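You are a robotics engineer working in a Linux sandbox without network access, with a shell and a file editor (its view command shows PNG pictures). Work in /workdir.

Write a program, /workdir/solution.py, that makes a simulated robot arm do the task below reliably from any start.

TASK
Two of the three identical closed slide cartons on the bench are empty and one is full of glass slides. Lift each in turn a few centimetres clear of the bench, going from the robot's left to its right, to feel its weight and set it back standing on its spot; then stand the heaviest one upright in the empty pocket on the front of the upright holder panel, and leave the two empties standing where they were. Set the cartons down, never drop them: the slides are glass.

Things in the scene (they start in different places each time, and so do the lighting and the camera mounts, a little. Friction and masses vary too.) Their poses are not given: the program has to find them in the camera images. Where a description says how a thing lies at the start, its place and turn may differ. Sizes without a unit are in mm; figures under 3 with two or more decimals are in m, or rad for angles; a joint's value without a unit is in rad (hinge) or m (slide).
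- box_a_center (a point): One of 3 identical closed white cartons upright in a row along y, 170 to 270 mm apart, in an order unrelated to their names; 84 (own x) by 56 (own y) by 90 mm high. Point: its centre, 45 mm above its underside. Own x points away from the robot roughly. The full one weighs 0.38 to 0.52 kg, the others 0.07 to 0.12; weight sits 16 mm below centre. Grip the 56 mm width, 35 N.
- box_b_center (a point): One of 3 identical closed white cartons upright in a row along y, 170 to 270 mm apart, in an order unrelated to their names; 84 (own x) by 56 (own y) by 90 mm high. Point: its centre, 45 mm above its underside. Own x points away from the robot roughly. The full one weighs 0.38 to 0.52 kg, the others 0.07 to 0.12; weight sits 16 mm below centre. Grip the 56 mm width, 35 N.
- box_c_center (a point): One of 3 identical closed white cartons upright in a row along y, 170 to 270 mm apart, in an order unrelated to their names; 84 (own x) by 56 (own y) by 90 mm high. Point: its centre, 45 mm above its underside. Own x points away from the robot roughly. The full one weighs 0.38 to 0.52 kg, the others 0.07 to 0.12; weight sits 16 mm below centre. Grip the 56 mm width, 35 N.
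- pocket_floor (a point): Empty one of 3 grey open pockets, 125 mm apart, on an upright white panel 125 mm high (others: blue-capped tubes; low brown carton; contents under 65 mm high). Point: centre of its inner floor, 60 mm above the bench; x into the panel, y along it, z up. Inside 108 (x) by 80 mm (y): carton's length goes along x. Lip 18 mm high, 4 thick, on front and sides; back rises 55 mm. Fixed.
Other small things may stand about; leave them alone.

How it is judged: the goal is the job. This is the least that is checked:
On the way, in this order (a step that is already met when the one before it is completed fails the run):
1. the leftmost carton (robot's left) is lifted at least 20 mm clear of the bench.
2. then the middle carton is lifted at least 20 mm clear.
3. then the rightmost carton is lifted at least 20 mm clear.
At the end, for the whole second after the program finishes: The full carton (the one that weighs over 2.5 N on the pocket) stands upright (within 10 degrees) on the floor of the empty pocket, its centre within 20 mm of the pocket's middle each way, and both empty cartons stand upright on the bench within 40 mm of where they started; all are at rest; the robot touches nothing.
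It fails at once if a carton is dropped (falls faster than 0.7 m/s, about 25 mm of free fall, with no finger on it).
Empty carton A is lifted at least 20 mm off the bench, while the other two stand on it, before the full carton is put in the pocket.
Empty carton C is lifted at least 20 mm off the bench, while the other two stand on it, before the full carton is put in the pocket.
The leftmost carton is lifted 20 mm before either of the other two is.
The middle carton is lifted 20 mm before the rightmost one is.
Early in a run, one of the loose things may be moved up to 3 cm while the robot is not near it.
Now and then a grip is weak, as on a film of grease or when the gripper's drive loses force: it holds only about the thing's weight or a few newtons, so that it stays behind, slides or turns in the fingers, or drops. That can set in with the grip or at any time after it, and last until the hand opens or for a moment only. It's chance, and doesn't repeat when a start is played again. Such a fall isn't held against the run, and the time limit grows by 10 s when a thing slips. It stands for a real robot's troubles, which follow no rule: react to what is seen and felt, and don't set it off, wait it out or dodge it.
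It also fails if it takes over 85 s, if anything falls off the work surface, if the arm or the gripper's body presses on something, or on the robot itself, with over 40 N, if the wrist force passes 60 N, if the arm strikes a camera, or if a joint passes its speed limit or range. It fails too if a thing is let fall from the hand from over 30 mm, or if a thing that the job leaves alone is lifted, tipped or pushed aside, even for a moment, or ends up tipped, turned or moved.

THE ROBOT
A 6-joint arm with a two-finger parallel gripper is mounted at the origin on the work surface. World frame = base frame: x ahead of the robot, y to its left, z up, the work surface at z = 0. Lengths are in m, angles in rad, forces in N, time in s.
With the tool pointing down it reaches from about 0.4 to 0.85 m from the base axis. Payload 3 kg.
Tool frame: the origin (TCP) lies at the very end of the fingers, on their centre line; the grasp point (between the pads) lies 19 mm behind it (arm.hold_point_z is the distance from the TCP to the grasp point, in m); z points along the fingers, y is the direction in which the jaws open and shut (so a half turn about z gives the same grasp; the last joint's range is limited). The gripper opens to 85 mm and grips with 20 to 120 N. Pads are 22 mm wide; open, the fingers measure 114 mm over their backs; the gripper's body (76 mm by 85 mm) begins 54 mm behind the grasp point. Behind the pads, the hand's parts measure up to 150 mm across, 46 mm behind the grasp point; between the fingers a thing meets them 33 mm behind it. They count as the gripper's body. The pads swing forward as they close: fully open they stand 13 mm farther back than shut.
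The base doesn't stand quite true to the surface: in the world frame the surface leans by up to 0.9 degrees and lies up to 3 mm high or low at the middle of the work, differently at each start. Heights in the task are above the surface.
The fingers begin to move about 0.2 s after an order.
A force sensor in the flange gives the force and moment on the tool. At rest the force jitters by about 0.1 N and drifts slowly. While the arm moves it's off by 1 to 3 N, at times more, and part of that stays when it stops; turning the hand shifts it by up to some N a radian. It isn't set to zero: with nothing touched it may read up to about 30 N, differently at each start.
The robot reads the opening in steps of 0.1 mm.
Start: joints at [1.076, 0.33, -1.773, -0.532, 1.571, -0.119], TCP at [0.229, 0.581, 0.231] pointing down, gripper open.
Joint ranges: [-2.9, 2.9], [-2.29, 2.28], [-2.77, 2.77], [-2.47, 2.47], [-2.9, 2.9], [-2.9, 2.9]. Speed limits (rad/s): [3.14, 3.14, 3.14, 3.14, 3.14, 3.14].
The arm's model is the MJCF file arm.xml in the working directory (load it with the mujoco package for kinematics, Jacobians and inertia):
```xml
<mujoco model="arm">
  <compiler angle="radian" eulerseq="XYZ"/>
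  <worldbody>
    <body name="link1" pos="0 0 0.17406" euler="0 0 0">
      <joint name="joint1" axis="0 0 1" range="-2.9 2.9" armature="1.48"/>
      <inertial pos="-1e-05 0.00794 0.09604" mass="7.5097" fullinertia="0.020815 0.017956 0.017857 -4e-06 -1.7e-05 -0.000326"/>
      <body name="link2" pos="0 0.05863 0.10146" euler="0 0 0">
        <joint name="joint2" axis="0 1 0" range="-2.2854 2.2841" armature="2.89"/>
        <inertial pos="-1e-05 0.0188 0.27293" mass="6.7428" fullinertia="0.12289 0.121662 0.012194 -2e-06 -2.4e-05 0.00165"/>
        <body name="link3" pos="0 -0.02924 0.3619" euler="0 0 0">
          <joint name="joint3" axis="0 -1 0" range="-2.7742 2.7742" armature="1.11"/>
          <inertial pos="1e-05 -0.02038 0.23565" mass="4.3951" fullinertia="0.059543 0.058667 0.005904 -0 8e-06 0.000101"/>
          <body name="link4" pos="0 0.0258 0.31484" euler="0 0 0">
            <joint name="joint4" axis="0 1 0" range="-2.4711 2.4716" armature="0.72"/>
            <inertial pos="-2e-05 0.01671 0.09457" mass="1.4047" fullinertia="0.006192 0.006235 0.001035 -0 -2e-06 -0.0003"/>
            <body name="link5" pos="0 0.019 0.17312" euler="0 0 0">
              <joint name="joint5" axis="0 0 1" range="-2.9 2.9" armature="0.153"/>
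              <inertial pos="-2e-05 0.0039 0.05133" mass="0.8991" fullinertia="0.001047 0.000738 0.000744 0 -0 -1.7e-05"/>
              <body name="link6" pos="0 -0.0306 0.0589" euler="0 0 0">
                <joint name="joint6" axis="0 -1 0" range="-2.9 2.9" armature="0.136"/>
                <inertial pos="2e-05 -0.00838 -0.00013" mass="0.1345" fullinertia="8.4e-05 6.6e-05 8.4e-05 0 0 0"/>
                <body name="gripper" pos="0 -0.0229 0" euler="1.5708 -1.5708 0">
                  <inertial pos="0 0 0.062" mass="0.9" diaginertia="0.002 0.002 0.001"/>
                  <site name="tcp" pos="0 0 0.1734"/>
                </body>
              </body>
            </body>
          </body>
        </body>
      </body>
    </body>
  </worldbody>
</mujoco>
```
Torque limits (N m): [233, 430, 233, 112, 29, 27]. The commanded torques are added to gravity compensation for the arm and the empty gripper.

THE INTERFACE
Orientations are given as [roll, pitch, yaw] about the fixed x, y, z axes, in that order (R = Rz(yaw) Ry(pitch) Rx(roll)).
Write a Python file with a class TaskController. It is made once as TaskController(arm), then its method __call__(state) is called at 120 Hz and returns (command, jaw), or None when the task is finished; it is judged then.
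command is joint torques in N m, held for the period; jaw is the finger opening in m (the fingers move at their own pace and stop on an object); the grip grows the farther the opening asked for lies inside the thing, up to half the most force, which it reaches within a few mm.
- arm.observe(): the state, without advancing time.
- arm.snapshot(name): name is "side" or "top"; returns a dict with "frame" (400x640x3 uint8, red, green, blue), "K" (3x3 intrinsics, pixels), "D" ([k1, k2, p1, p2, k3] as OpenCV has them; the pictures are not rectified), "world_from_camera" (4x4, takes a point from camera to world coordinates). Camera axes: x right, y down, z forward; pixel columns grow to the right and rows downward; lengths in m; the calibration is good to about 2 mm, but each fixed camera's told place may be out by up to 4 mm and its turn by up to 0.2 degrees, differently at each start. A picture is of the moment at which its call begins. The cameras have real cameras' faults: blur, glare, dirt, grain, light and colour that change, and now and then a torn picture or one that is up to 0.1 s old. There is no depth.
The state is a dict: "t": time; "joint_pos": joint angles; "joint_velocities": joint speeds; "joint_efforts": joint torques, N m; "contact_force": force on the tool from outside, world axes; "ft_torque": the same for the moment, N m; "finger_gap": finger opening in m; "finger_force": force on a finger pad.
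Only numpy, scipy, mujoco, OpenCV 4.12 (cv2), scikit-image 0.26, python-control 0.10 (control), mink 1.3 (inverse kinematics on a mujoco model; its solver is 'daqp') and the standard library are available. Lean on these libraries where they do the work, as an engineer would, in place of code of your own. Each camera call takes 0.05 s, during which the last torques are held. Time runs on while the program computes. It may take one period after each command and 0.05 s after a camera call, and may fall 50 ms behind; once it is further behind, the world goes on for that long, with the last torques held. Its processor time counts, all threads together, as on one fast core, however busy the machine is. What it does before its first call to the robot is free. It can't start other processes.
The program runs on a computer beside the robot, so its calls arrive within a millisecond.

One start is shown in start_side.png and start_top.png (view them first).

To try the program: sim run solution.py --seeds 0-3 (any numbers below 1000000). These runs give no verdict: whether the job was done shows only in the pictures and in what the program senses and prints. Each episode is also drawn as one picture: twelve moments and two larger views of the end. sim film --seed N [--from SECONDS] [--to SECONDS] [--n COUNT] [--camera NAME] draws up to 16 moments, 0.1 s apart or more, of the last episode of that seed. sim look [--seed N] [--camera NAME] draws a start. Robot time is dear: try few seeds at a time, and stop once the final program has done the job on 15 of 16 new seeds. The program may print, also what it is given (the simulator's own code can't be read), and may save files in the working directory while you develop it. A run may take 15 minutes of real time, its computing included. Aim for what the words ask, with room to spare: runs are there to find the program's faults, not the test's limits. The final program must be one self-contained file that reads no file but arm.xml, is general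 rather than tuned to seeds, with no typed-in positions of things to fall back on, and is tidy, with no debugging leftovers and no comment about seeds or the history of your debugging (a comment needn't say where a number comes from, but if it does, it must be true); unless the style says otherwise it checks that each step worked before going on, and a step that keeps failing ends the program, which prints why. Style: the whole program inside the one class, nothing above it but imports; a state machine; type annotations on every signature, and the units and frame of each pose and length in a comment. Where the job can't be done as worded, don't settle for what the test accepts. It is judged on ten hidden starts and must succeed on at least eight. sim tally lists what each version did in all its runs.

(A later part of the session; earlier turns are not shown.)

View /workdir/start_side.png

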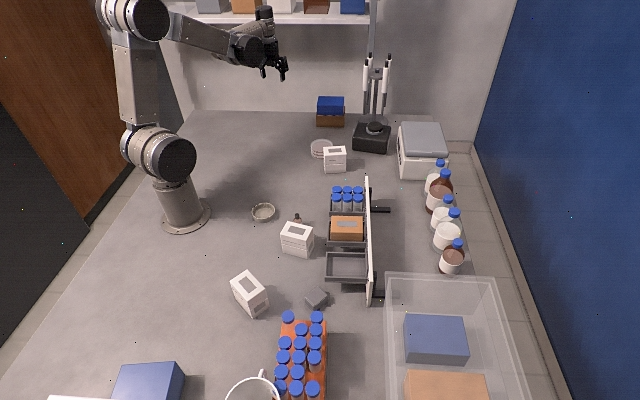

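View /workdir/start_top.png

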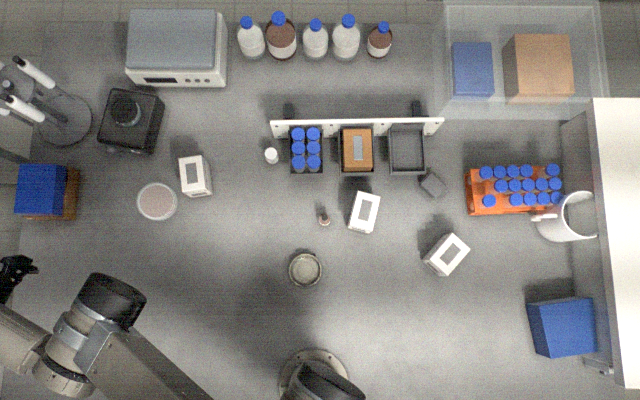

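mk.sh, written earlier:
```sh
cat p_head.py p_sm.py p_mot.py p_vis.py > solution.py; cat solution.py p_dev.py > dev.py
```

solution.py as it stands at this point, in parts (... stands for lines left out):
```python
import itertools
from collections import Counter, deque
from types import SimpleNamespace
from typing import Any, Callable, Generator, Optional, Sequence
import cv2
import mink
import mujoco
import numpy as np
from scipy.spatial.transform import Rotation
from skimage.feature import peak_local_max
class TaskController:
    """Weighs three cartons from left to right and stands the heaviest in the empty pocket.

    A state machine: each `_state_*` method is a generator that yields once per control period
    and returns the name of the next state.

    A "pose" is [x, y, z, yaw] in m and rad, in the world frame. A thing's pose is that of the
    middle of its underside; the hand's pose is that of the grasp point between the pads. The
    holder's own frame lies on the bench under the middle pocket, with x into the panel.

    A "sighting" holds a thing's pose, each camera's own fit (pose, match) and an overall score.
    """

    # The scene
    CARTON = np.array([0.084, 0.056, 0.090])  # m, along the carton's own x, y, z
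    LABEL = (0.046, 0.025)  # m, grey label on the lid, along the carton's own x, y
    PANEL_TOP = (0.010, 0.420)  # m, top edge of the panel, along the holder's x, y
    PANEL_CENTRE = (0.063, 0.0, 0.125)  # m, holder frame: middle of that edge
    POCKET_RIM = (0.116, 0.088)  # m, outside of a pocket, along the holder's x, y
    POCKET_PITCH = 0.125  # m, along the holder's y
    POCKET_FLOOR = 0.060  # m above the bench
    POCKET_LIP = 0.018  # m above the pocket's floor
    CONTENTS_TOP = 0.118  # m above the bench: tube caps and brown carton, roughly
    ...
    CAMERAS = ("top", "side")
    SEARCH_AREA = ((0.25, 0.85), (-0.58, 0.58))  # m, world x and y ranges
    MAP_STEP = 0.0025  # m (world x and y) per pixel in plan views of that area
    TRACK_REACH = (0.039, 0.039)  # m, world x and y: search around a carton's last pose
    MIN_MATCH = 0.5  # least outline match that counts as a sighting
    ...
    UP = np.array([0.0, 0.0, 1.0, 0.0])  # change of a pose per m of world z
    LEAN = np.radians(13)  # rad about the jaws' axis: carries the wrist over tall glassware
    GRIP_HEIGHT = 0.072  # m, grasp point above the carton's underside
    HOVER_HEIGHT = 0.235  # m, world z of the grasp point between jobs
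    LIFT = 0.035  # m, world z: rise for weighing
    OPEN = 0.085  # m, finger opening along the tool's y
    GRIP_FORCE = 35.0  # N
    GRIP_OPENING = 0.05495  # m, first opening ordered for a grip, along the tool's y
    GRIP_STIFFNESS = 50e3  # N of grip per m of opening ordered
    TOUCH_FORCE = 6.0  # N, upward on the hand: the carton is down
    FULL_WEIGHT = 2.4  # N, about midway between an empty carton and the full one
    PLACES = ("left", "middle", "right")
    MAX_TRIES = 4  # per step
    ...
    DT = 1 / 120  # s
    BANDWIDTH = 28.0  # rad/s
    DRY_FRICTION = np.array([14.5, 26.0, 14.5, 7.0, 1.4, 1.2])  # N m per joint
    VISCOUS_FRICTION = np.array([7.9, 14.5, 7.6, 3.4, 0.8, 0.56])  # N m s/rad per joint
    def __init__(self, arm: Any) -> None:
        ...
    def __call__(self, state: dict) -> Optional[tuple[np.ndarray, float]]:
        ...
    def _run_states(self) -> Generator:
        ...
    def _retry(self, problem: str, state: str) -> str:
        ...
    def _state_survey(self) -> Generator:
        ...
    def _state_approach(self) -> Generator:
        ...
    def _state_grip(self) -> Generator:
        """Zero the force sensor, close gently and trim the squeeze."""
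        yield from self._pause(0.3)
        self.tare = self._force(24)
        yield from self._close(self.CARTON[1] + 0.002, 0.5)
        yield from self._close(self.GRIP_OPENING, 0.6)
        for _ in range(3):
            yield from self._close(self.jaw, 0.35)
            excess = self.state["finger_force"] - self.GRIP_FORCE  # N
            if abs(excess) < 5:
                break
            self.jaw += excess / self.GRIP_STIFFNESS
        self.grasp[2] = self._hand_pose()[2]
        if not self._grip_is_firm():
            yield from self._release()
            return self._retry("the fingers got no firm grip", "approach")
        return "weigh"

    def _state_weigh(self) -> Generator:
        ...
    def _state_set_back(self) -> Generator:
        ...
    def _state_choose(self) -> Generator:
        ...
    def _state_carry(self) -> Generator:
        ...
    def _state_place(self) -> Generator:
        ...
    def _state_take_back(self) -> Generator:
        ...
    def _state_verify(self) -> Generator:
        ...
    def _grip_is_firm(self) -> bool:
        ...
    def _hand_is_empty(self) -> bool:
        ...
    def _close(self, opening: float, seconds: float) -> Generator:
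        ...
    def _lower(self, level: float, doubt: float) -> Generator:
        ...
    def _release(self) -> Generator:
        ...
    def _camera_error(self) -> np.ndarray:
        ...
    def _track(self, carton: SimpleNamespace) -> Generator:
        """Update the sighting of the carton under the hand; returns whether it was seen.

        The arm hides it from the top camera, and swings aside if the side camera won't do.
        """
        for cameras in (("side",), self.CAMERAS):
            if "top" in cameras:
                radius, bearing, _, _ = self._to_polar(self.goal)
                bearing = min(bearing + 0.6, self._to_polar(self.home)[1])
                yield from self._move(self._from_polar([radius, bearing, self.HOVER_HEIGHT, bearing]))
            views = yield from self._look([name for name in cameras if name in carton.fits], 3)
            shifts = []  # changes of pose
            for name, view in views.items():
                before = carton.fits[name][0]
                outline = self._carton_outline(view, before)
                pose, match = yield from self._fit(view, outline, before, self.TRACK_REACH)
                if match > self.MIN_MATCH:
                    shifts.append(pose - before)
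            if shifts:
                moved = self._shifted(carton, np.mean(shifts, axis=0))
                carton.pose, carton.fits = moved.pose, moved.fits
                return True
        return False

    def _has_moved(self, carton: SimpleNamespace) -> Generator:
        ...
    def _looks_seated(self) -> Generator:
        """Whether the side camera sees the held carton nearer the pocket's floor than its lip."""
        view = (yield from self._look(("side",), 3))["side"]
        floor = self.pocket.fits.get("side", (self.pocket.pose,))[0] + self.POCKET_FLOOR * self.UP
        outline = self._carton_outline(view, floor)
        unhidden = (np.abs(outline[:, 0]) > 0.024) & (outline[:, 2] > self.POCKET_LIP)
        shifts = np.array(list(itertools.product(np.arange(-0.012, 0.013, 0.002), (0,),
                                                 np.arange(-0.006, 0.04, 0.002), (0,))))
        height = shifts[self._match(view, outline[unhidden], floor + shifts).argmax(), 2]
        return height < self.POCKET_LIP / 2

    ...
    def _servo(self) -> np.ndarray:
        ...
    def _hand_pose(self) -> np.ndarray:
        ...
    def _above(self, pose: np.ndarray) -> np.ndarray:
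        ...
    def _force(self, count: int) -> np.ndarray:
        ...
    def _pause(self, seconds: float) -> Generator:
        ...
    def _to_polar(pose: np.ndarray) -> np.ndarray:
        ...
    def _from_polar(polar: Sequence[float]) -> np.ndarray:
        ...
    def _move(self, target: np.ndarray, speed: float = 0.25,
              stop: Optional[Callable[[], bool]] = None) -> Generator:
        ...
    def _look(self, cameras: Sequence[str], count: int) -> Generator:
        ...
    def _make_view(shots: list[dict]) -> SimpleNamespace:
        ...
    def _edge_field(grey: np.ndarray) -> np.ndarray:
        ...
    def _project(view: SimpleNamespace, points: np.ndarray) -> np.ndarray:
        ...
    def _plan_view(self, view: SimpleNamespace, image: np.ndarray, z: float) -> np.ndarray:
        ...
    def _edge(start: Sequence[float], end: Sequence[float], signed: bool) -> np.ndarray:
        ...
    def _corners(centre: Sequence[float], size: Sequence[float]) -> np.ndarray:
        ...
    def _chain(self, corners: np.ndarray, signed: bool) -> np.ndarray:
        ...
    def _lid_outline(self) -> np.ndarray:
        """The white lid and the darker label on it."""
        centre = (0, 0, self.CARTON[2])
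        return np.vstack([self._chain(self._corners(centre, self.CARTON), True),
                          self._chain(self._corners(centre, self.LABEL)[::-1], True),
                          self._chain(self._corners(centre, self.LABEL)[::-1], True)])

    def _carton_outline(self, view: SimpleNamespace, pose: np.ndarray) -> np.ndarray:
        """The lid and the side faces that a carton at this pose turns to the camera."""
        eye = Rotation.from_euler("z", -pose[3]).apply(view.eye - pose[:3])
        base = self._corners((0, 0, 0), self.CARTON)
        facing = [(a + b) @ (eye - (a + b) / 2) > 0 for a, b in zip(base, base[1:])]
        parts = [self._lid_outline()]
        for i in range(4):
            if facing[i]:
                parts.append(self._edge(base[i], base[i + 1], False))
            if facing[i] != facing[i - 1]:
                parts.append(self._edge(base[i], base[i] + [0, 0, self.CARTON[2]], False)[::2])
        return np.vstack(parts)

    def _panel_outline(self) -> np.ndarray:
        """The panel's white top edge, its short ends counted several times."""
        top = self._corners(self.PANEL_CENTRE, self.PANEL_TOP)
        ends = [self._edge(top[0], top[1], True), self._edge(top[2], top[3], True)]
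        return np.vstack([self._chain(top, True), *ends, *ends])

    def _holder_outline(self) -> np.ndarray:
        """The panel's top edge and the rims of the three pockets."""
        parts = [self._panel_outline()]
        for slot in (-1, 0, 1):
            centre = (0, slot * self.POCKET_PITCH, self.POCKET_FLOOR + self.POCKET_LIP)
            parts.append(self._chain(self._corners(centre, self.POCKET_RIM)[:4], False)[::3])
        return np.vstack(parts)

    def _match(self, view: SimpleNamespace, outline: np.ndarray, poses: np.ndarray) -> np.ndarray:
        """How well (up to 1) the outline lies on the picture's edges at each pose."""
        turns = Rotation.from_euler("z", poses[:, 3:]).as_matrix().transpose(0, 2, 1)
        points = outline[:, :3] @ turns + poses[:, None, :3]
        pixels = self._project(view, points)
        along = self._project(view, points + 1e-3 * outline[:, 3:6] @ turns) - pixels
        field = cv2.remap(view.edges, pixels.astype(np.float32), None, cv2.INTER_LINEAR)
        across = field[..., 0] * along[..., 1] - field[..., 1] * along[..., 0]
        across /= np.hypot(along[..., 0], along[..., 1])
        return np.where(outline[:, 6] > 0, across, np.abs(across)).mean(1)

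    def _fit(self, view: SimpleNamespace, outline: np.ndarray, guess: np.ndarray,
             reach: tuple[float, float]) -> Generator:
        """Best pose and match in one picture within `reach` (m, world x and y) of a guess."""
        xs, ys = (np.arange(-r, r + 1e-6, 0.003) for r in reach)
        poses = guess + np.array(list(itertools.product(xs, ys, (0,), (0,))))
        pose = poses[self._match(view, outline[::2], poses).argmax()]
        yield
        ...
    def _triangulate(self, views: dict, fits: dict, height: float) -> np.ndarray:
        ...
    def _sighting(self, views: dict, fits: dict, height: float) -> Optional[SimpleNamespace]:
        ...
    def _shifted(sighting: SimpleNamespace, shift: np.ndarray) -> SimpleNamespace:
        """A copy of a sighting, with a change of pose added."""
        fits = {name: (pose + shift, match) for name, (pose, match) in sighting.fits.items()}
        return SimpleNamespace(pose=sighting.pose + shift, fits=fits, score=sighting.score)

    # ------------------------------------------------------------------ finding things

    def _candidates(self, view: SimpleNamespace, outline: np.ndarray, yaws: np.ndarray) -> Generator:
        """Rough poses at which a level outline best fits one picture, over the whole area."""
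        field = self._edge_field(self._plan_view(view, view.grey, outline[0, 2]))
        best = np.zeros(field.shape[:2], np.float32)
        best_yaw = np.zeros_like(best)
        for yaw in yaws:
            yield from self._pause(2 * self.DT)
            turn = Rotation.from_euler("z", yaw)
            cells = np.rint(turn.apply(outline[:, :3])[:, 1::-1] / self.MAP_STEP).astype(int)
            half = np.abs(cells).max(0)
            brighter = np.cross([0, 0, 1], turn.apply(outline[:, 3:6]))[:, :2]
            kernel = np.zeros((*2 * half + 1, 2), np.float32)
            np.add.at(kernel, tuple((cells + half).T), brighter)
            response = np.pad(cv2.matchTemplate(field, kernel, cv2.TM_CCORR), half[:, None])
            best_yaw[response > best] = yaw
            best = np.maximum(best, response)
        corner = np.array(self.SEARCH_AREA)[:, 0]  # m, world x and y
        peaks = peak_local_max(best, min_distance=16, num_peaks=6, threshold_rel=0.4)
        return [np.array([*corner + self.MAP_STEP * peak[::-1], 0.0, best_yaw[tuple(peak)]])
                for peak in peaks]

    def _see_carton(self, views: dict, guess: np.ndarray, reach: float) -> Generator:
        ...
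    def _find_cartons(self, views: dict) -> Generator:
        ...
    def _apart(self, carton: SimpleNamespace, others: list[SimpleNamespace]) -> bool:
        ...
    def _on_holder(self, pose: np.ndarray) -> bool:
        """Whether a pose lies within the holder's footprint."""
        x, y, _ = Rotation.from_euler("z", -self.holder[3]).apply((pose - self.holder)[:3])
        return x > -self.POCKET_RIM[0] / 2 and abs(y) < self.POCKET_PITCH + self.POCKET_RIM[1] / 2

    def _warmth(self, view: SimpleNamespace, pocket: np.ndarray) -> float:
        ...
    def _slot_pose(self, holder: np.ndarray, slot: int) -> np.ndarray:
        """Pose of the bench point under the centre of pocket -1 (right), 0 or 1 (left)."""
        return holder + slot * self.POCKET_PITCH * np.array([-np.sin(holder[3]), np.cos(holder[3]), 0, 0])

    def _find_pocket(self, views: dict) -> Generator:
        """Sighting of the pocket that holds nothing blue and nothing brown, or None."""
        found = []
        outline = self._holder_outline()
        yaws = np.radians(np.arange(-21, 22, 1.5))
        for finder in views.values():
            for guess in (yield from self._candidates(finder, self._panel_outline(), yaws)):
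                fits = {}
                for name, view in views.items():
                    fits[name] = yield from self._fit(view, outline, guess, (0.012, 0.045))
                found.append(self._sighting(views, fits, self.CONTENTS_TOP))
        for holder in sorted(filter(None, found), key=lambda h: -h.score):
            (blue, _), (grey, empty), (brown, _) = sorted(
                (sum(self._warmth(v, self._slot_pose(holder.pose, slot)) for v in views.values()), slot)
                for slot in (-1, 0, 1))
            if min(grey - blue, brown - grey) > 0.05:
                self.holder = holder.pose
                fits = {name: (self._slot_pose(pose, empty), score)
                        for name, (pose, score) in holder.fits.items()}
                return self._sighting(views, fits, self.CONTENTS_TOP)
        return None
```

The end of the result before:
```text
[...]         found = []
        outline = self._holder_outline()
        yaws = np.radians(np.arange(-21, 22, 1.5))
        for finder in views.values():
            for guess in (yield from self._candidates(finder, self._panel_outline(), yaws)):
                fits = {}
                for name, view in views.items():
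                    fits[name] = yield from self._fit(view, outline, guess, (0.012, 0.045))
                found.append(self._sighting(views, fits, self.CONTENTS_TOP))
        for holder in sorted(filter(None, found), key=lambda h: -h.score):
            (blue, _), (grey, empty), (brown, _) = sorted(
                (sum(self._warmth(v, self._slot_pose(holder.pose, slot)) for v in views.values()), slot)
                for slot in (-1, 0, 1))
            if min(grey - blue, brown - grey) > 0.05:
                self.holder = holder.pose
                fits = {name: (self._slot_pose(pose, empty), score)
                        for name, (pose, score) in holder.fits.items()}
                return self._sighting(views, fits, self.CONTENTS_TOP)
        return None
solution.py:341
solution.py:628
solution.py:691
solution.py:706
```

```bash
cd /workdir; python - <<'E'
def sub(f,*ps):
    s=open(f).read()
    for a,b in ps:
        assert a in s,a
        s=s.replace(a,b)
    open(f,'w').write(s)
sub('p_head.py',("""between the pads. The
    holder's own frame lies on the bench under the middle pocket, with x into the panel.
""","""between the pads, and a
    pocket's that of the bench under its centre. The holder's own frame is the middle pocket's,
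    with x into the panel. Lengths without a comment of their own are in m, in the world frame.
"""))
sub('p_sm.py',("""            excess = self.state["finger_force"] - self.GRIP_FORCE  # N
            if abs(excess) < 5:
                break
            self.jaw += excess / self.GRIP_STIFFNESS""","""            shortfall = self.GRIP_FORCE - self.state["finger_force"]  # N
            if shortfall < 5:
                break
            self.jaw -= shortfall / self.GRIP_STIFFNESS"""),("close gently and trim the squeeze","close gently and tighten the grip if it falls short"),
("""                yield from self._move(self._from_polar([radius, bearing, self.HOVER_HEIGHT, bearing]))
""","""                aside = self._from_polar([radius, bearing, self.HOVER_HEIGHT, bearing])
                yield from self._move(aside)
"""),
("        unhidden = (np.abs","        # m, carton's own frame: clear of the fingers and of the lip\n        unhidden = (np.abs"))
sub('p_vis.py',("outline: np.ndarray, yaws: np.ndarray) -> Generator:","outline: np.ndarray,\n                    yaws: np.ndarray) -> Generator:"),
("        return holder + slot * self.POCKET_PITCH * np.array([-np.sin(holder[3]), np.cos(holder[3]), 0, 0])","        along = np.array([-np.sin(holder[3]), np.cos(holder[3]), 0, 0])\n        return holder + slot * self.POCKET_PITCH * along"),
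("""            (blue, _), (grey, empty), (brown, _) = sorted(
                (sum(self._warmth(v, self._slot_pose(holder.pose, slot)) for v in views.values()), slot)
                for slot in (-1, 0, 1))
            if min(grey - blue, brown - grey) > 0.05:""","""            warmth = {slot: sum(self._warmth(view, self._slot_pose(holder.pose, slot))
                                for view in views.values()) for slot in (-1, 0, 1)}
            blue, empty, brown = sorted(warmth, key=warmth.get)
            if warmth[blue] + 0.05 < warmth[empty] < warmth[brown] - 0.05:"""),
('''label on it."""
        centre = (0, 0, self.CARTON[2])
        return np.vstack([self._chain(self._corners(centre, self.CARTON), True),
                          self._chain(self._corners(centre, self.LABEL)[::-1], True),
                          self._chain(self._corners(centre, self.LABEL)[::-1], True)])''','''label on it, which counts twice."""
        centre = (0, 0, self.CARTON[2])  # m, carton's own frame
        label = self._chain(self._corners(centre, self.LABEL)[::-1], True)
        return np.vstack([self._chain(self._corners(centre, self.CARTON), True), label, label])'''),
(".apply(view.eye - pose[:3])\n",".apply(view.eye - pose[:3])  # m, own frame\n"),
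("self._corners((0, 0, 0), self.CARTON)\n","self._corners((0, 0, 0), self.CARTON)  # m, own frame\n"),
("self.PANEL_CENTRE, self.PANEL_TOP)\n","self.PANEL_CENTRE, self.PANEL_TOP)  # m, holder frame\n"),
("rims of the three pockets.","rims of the three pockets (m, holder frame)."),
("within the holder's footprint.","within the pockets' footprint (m, holder frame)."))
E
sh mk.sh; awk 'length>100{print FILENAME":"FNR}' solution.py; sim run solution.py --seeds 1000-1007 | grep -v printed; sim tally | tail -2
```

```text
seed 1000: ran (57.68 s)
  peaks (forces smoothed over 0.04 s; joint_speed as a share of its limit): {'wrist_N': 15.65, 'joint_speed': 0.48}
    The left carton weighs 1.2 N.
    The middle carton weighs 4.9 N.
    The right carton weighs 1.5 N.
    43.6 s: the carton slipped in the fingers; trying again.
    The middle carton stands in the pocket, 3 mm off its middle.
seed 1001: ran (60.35 s)
  peaks (forces smoothed over 0.04 s; joint_speed as a share of its limit): {'wrist_N': 15.74, 'joint_speed': 0.51}
    The left carton weighs 4.0 N.
    The middle carton weighs 1.4 N.
    The right carton weighs 1.1 N.
    45.2 s: the carton slipped in the fingers; trying again.
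    The left carton stands in the pocket, 3 mm off its middle.
seed 1002: ran (52.17 s)
  peaks (forces smoothed over 0.04 s; joint_speed as a share of its limit): {'wrist_N': 14.02, 'joint_speed': 0.54}
    The left carton weighs 4.7 N.
    The middle carton weighs 1.3 N.
    The right carton weighs 1.0 N.
    The left carton stands in the pocket, 2 mm off its middle.
seed 1003: ran (50.43 s)
  peaks (forces smoothed over 0.04 s; joint_speed as a share of its limit): {'wrist_N': 15.2, 'joint_speed': 0.5}
    The left carton weighs 0.8 N.
    The middle carton weighs 3.9 N.
    The right carton weighs 1.0 N.
    The middle carton stands in the pocket, 4 mm off its middle.
seed 1004: ran (57.68 s)
  peaks (forces smoothed over 0.04 s; joint_speed as a share of its limit): {'wrist_N': 14.07, 'joint_speed': 0.47}
    12.9 s: the carton slipped in the fingers; trying again.
    The left carton weighs 4.5 N.
    The middle carton weighs 1.5 N.
    The right carton weighs 0.9 N.
    The left carton stands in the pocket, 8 mm off its middle.
seed 1005: ran (52.66 s)
  peaks (forces smoothed over 0.04 s; joint_speed as a share of its limit): {'wrist_N': 15.04, 'joint_speed': 0.48}
    The left carton weighs 3.5 N.
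    The middle carton weighs 0.9 N.
    The right carton weighs 1.4 N.
    The left carton stands in the pocket, 2 mm off its middle.
seed 1006: ran (50.89 s)
  peaks (forces smoothed over 0.04 s; joint_speed as a share of its limit): {'wrist_N': 14.92, 'joint_speed': 0.54}
    The left carton weighs 1.0 N.
    The middle carton weighs 4.5 N.
    The right carton weighs 1.1 N.
    The middle carton stands in the pocket, 0 mm off its middle.
seed 1007: ran (49.76 s)
  peaks (forces smoothed over 0.04 s; joint_speed as a share of its limit): {'wrist_N': 16.18, 'joint_speed': 0.56}
    The left carton weighs 1.5 N.
    The middle carton weighs 0.9 N.
    The right carton weighs 4.8 N.
    The right carton stands in the pocket, 4 mm off its middle.
seed 1000 drawn, picture: /workdir/pics/film_54_1000.png
seed 1001 drawn, picture: /workdir/pics/film_54_1001.png
seed 1002 drawn, picture: /workdir/pics/film_54_1002.png
seed 1003 drawn, picture: /workdir/pics/film_54_1003.png
seed 1004 drawn, picture: /workdir/pics/film_54_1004.png
seed 1005 drawn, picture: /workdir/pics/film_54_1005.png
seed 1006 drawn, picture: /workdir/pics/film_54_1006.png
seed 1007 drawn, picture: /workdir/pics/film_54_1007.png
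8 run
version 10, f5.py: 4 runs, on seeds 5,10,13,19; peak wrist force 16 N, highest fall 0 mm, largest shift of a thing to be left alone 0 mm
version 11, solution.py as it stands: 8 runs, on seeds 1000-1007; peak wrist force 16 N, highest fall 0 mm, largest shift of a thing to be left alone 0 mm
```

```bash
cd /workdir; sim run solution.py --seeds 1008-1015 | grep -v -e printed -e drawn; sim tally | tail -1; python - <<'E'
import cv2,glob,numpy as np
for j in (0,1):
    im=[]
    for s in range(1000+8*j,1008+8*j):
        a=cv2.imread(glob.glob(f'pics/film_*_{s}.png')[0])[675:]
        a=np.hstack([a[90:340,130:500],a[130:380,760:1060]]);a=cv2.resize(a,None,fx=1.4,fy=1.4);cv2.putText(a,str(s),(5,20),0,.7,(0,255,255),2);im.append(a)
    cv2.imwrite(f'm{j}.png',np.vstack([np.hstack(im[i:i+2]) for i in range(0,8,2)]))
E
```

View /workdir/m0.png

View /workdir/m1.png

```text
seed 1008: ran (50.18 s)
  peaks (forces smoothed over 0.04 s; joint_speed as a share of its limit): {'wrist_N': 13.72, 'joint_speed': 0.53}
    The left carton weighs 0.8 N.
    The middle carton weighs 1.8 N.
    The right carton weighs 5.0 N.
    The right carton stands in the pocket, 4 mm off its middle.
seed 1009: ran (54.83 s)
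  peaks (forces smoothed over 0.04 s; joint_speed as a share of its limit): {'wrist_N': 12.7, 'joint_speed': 0.53}
    7.9 s: the carton has moved; trying again.
    The left carton weighs 4.3 N.
    The middle carton weighs 0.8 N.
    The right carton weighs 1.2 N.
    The left carton stands in the pocket, 2 mm off its middle.
seed 1010: ran (70.67 s)
  peaks (forces smoothed over 0.04 s; joint_speed as a share of its limit): {'wrist_N': 14.43, 'joint_speed': 0.53}
    The left carton weighs 3.8 N.
    The middle carton weighs 1.7 N.
    37.1 s: the carton slipped in the fingers; trying again.
    The right carton weighs 0.9 N.
    56.1 s: the carton slipped in the fingers; trying again.
    The left carton stands in the pocket, 5 mm off its middle.
seed 1011: ran (50.07 s)
  peaks (forces smoothed over 0.04 s; joint_speed as a share of its limit): {'wrist_N': 15.67, 'joint_speed': 0.55}
    The left carton weighs 0.8 N.
    The middle carton weighs 0.9 N.
    The right carton weighs 4.5 N.
    The right carton stands in the pocket, 2 mm off its middle.
seed 1012: ran (51.16 s)
  peaks (forces smoothed over 0.04 s; joint_speed as a share of its limit): {'wrist_N': 16.5, 'joint_speed': 0.4}
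    The left carton weighs 1.1 N.
    The middle carton weighs 4.0 N.
    The right carton weighs 1.5 N.
    The middle carton stands in the pocket, 3 mm off its middle.
seed 1013: ran (54.43 s)
  peaks (forces smoothed over 0.04 s; joint_speed as a share of its limit): {'wrist_N': 16.31, 'joint_speed': 0.49}
    The left carton weighs 4.0 N.
    The middle carton weighs 1.3 N.
    The right carton weighs 1.2 N.
    The left carton stands in the pocket, 1 mm off its middle.
seed 1014: ran (50.38 s)
  peaks (forces smoothed over 0.04 s; joint_speed as a share of its limit): {'wrist_N': 15.92, 'joint_speed': 0.46}
    The left carton weighs 1.1 N.
    The middle carton weighs 4.2 N.
    The right carton weighs 1.5 N.
    The middle carton stands in the pocket, 2 mm off its middle.
seed 1015: ran (69.14 s)
  peaks (forces smoothed over 0.04 s; joint_speed as a share of its limit): {'wrist_N': 16.38, 'joint_speed': 0.47}
    14.2 s: the carton slipped in the fingers; trying again.
    The left carton weighs 4.3 N.
    The middle carton weighs 1.3 N.
    The right carton weighs 1.1 N.
    The left carton stands in the pocket, 1 mm off its middle.
8 run
version 11, solution.py as it stands: 16 runs, on seeds 1000-1015; peak wrist force 16 N, highest fall 2 mm, largest shift of a thing to be left alone 0 mm
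```

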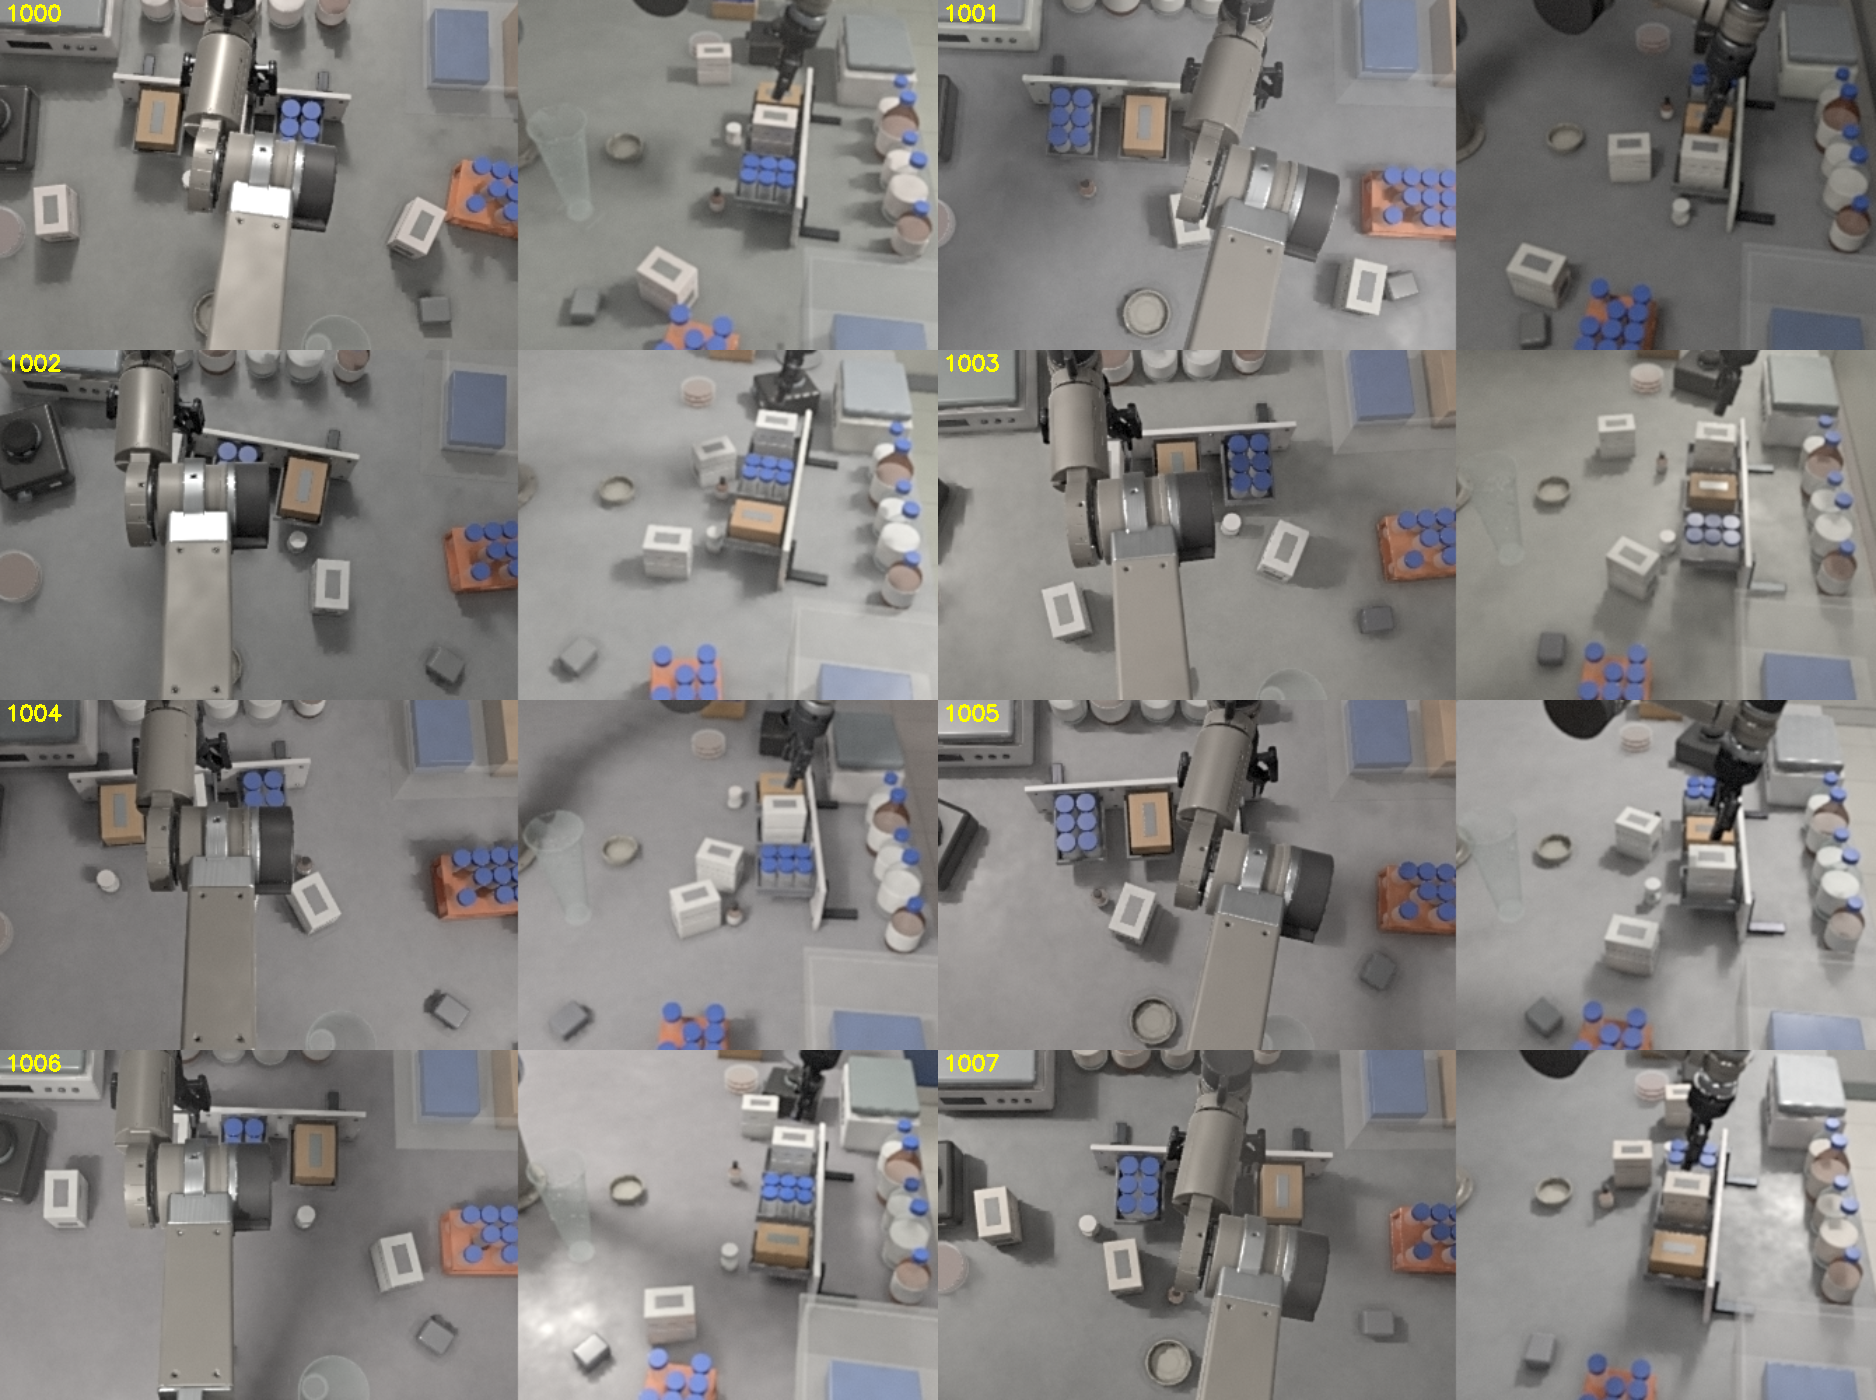

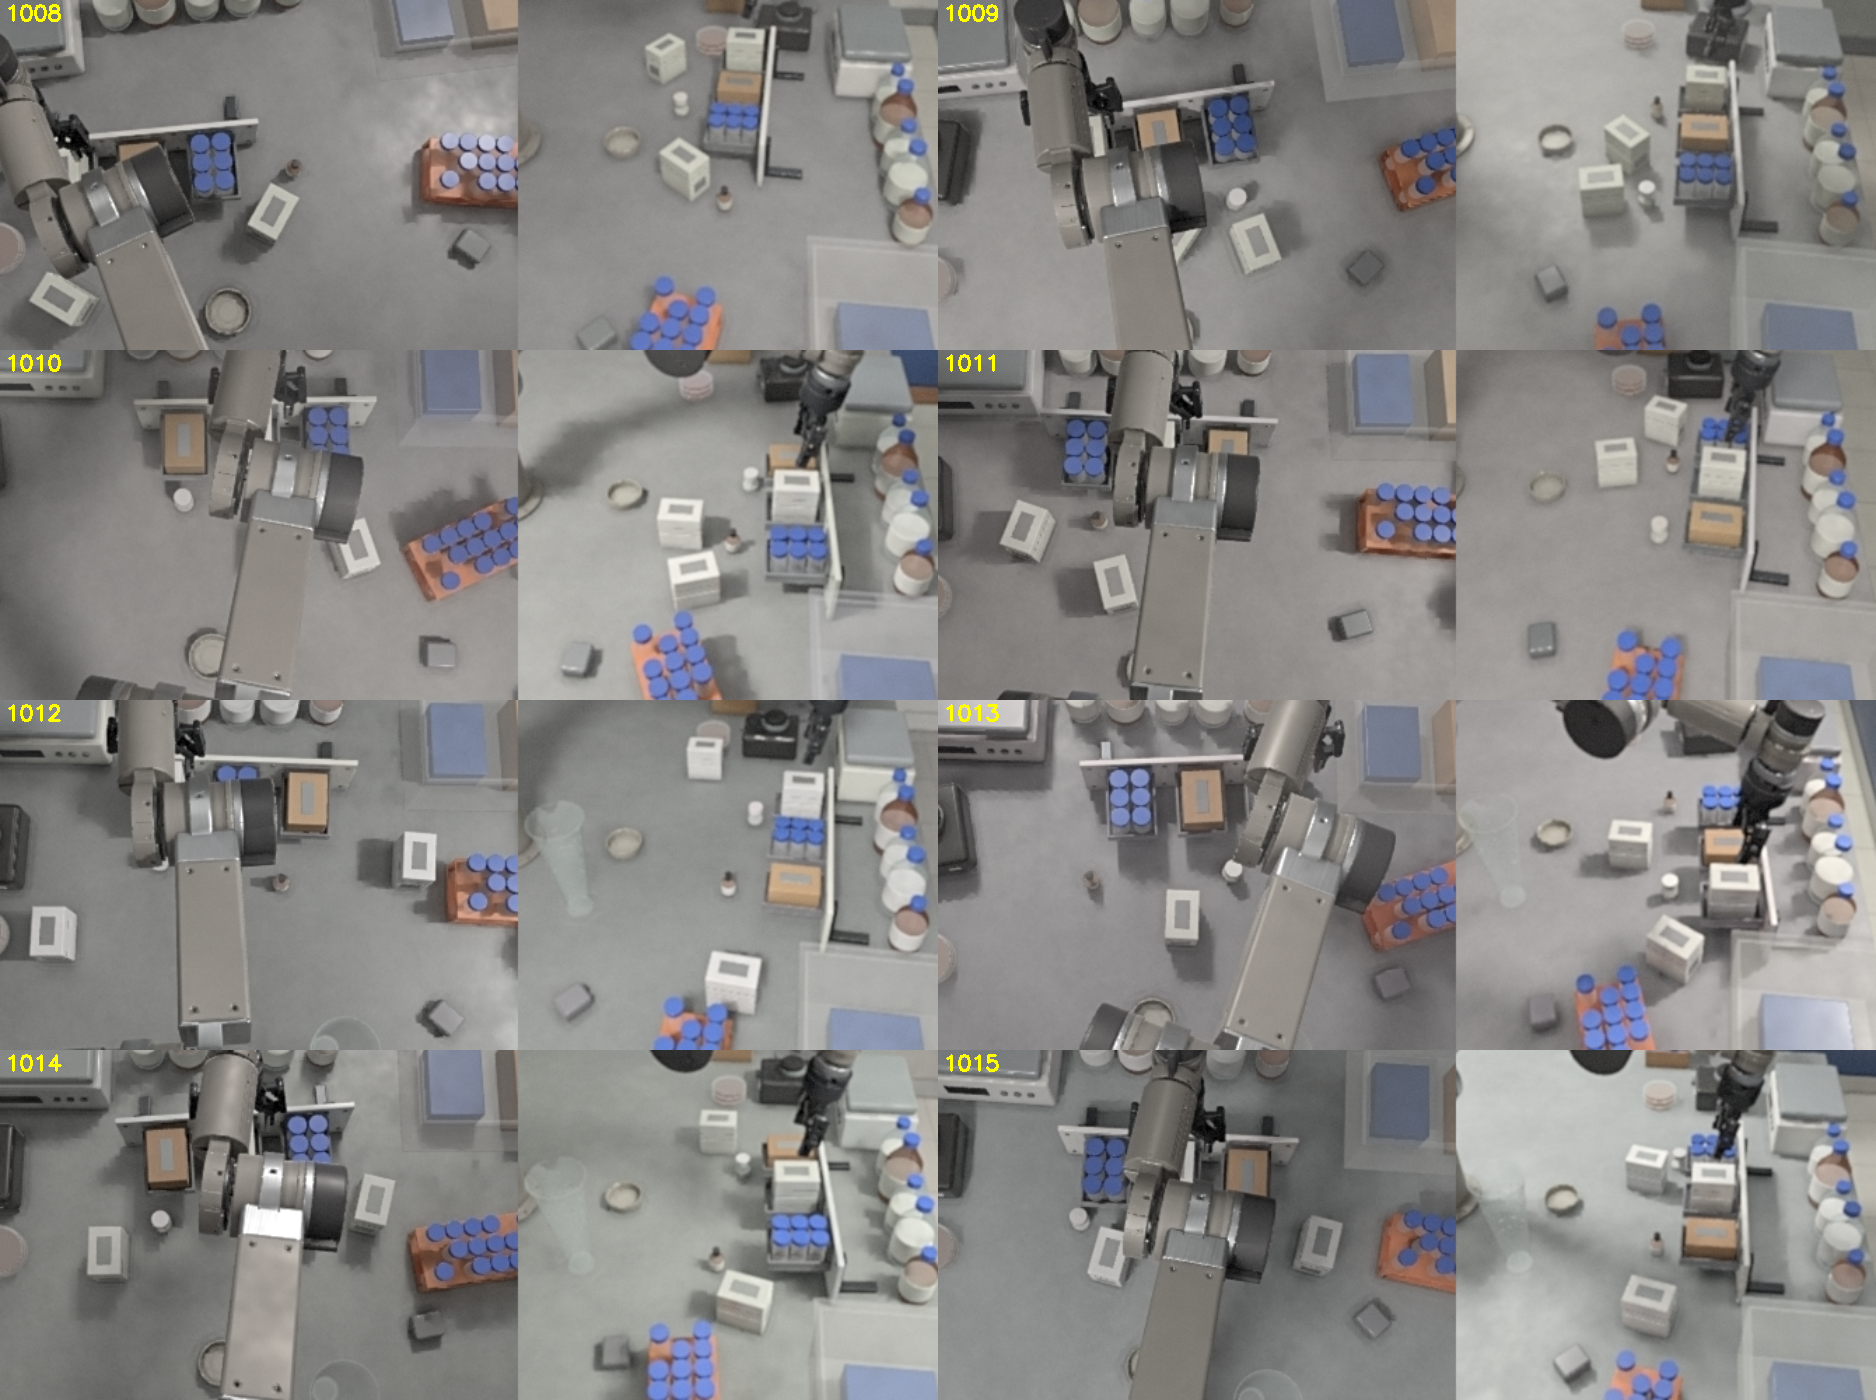

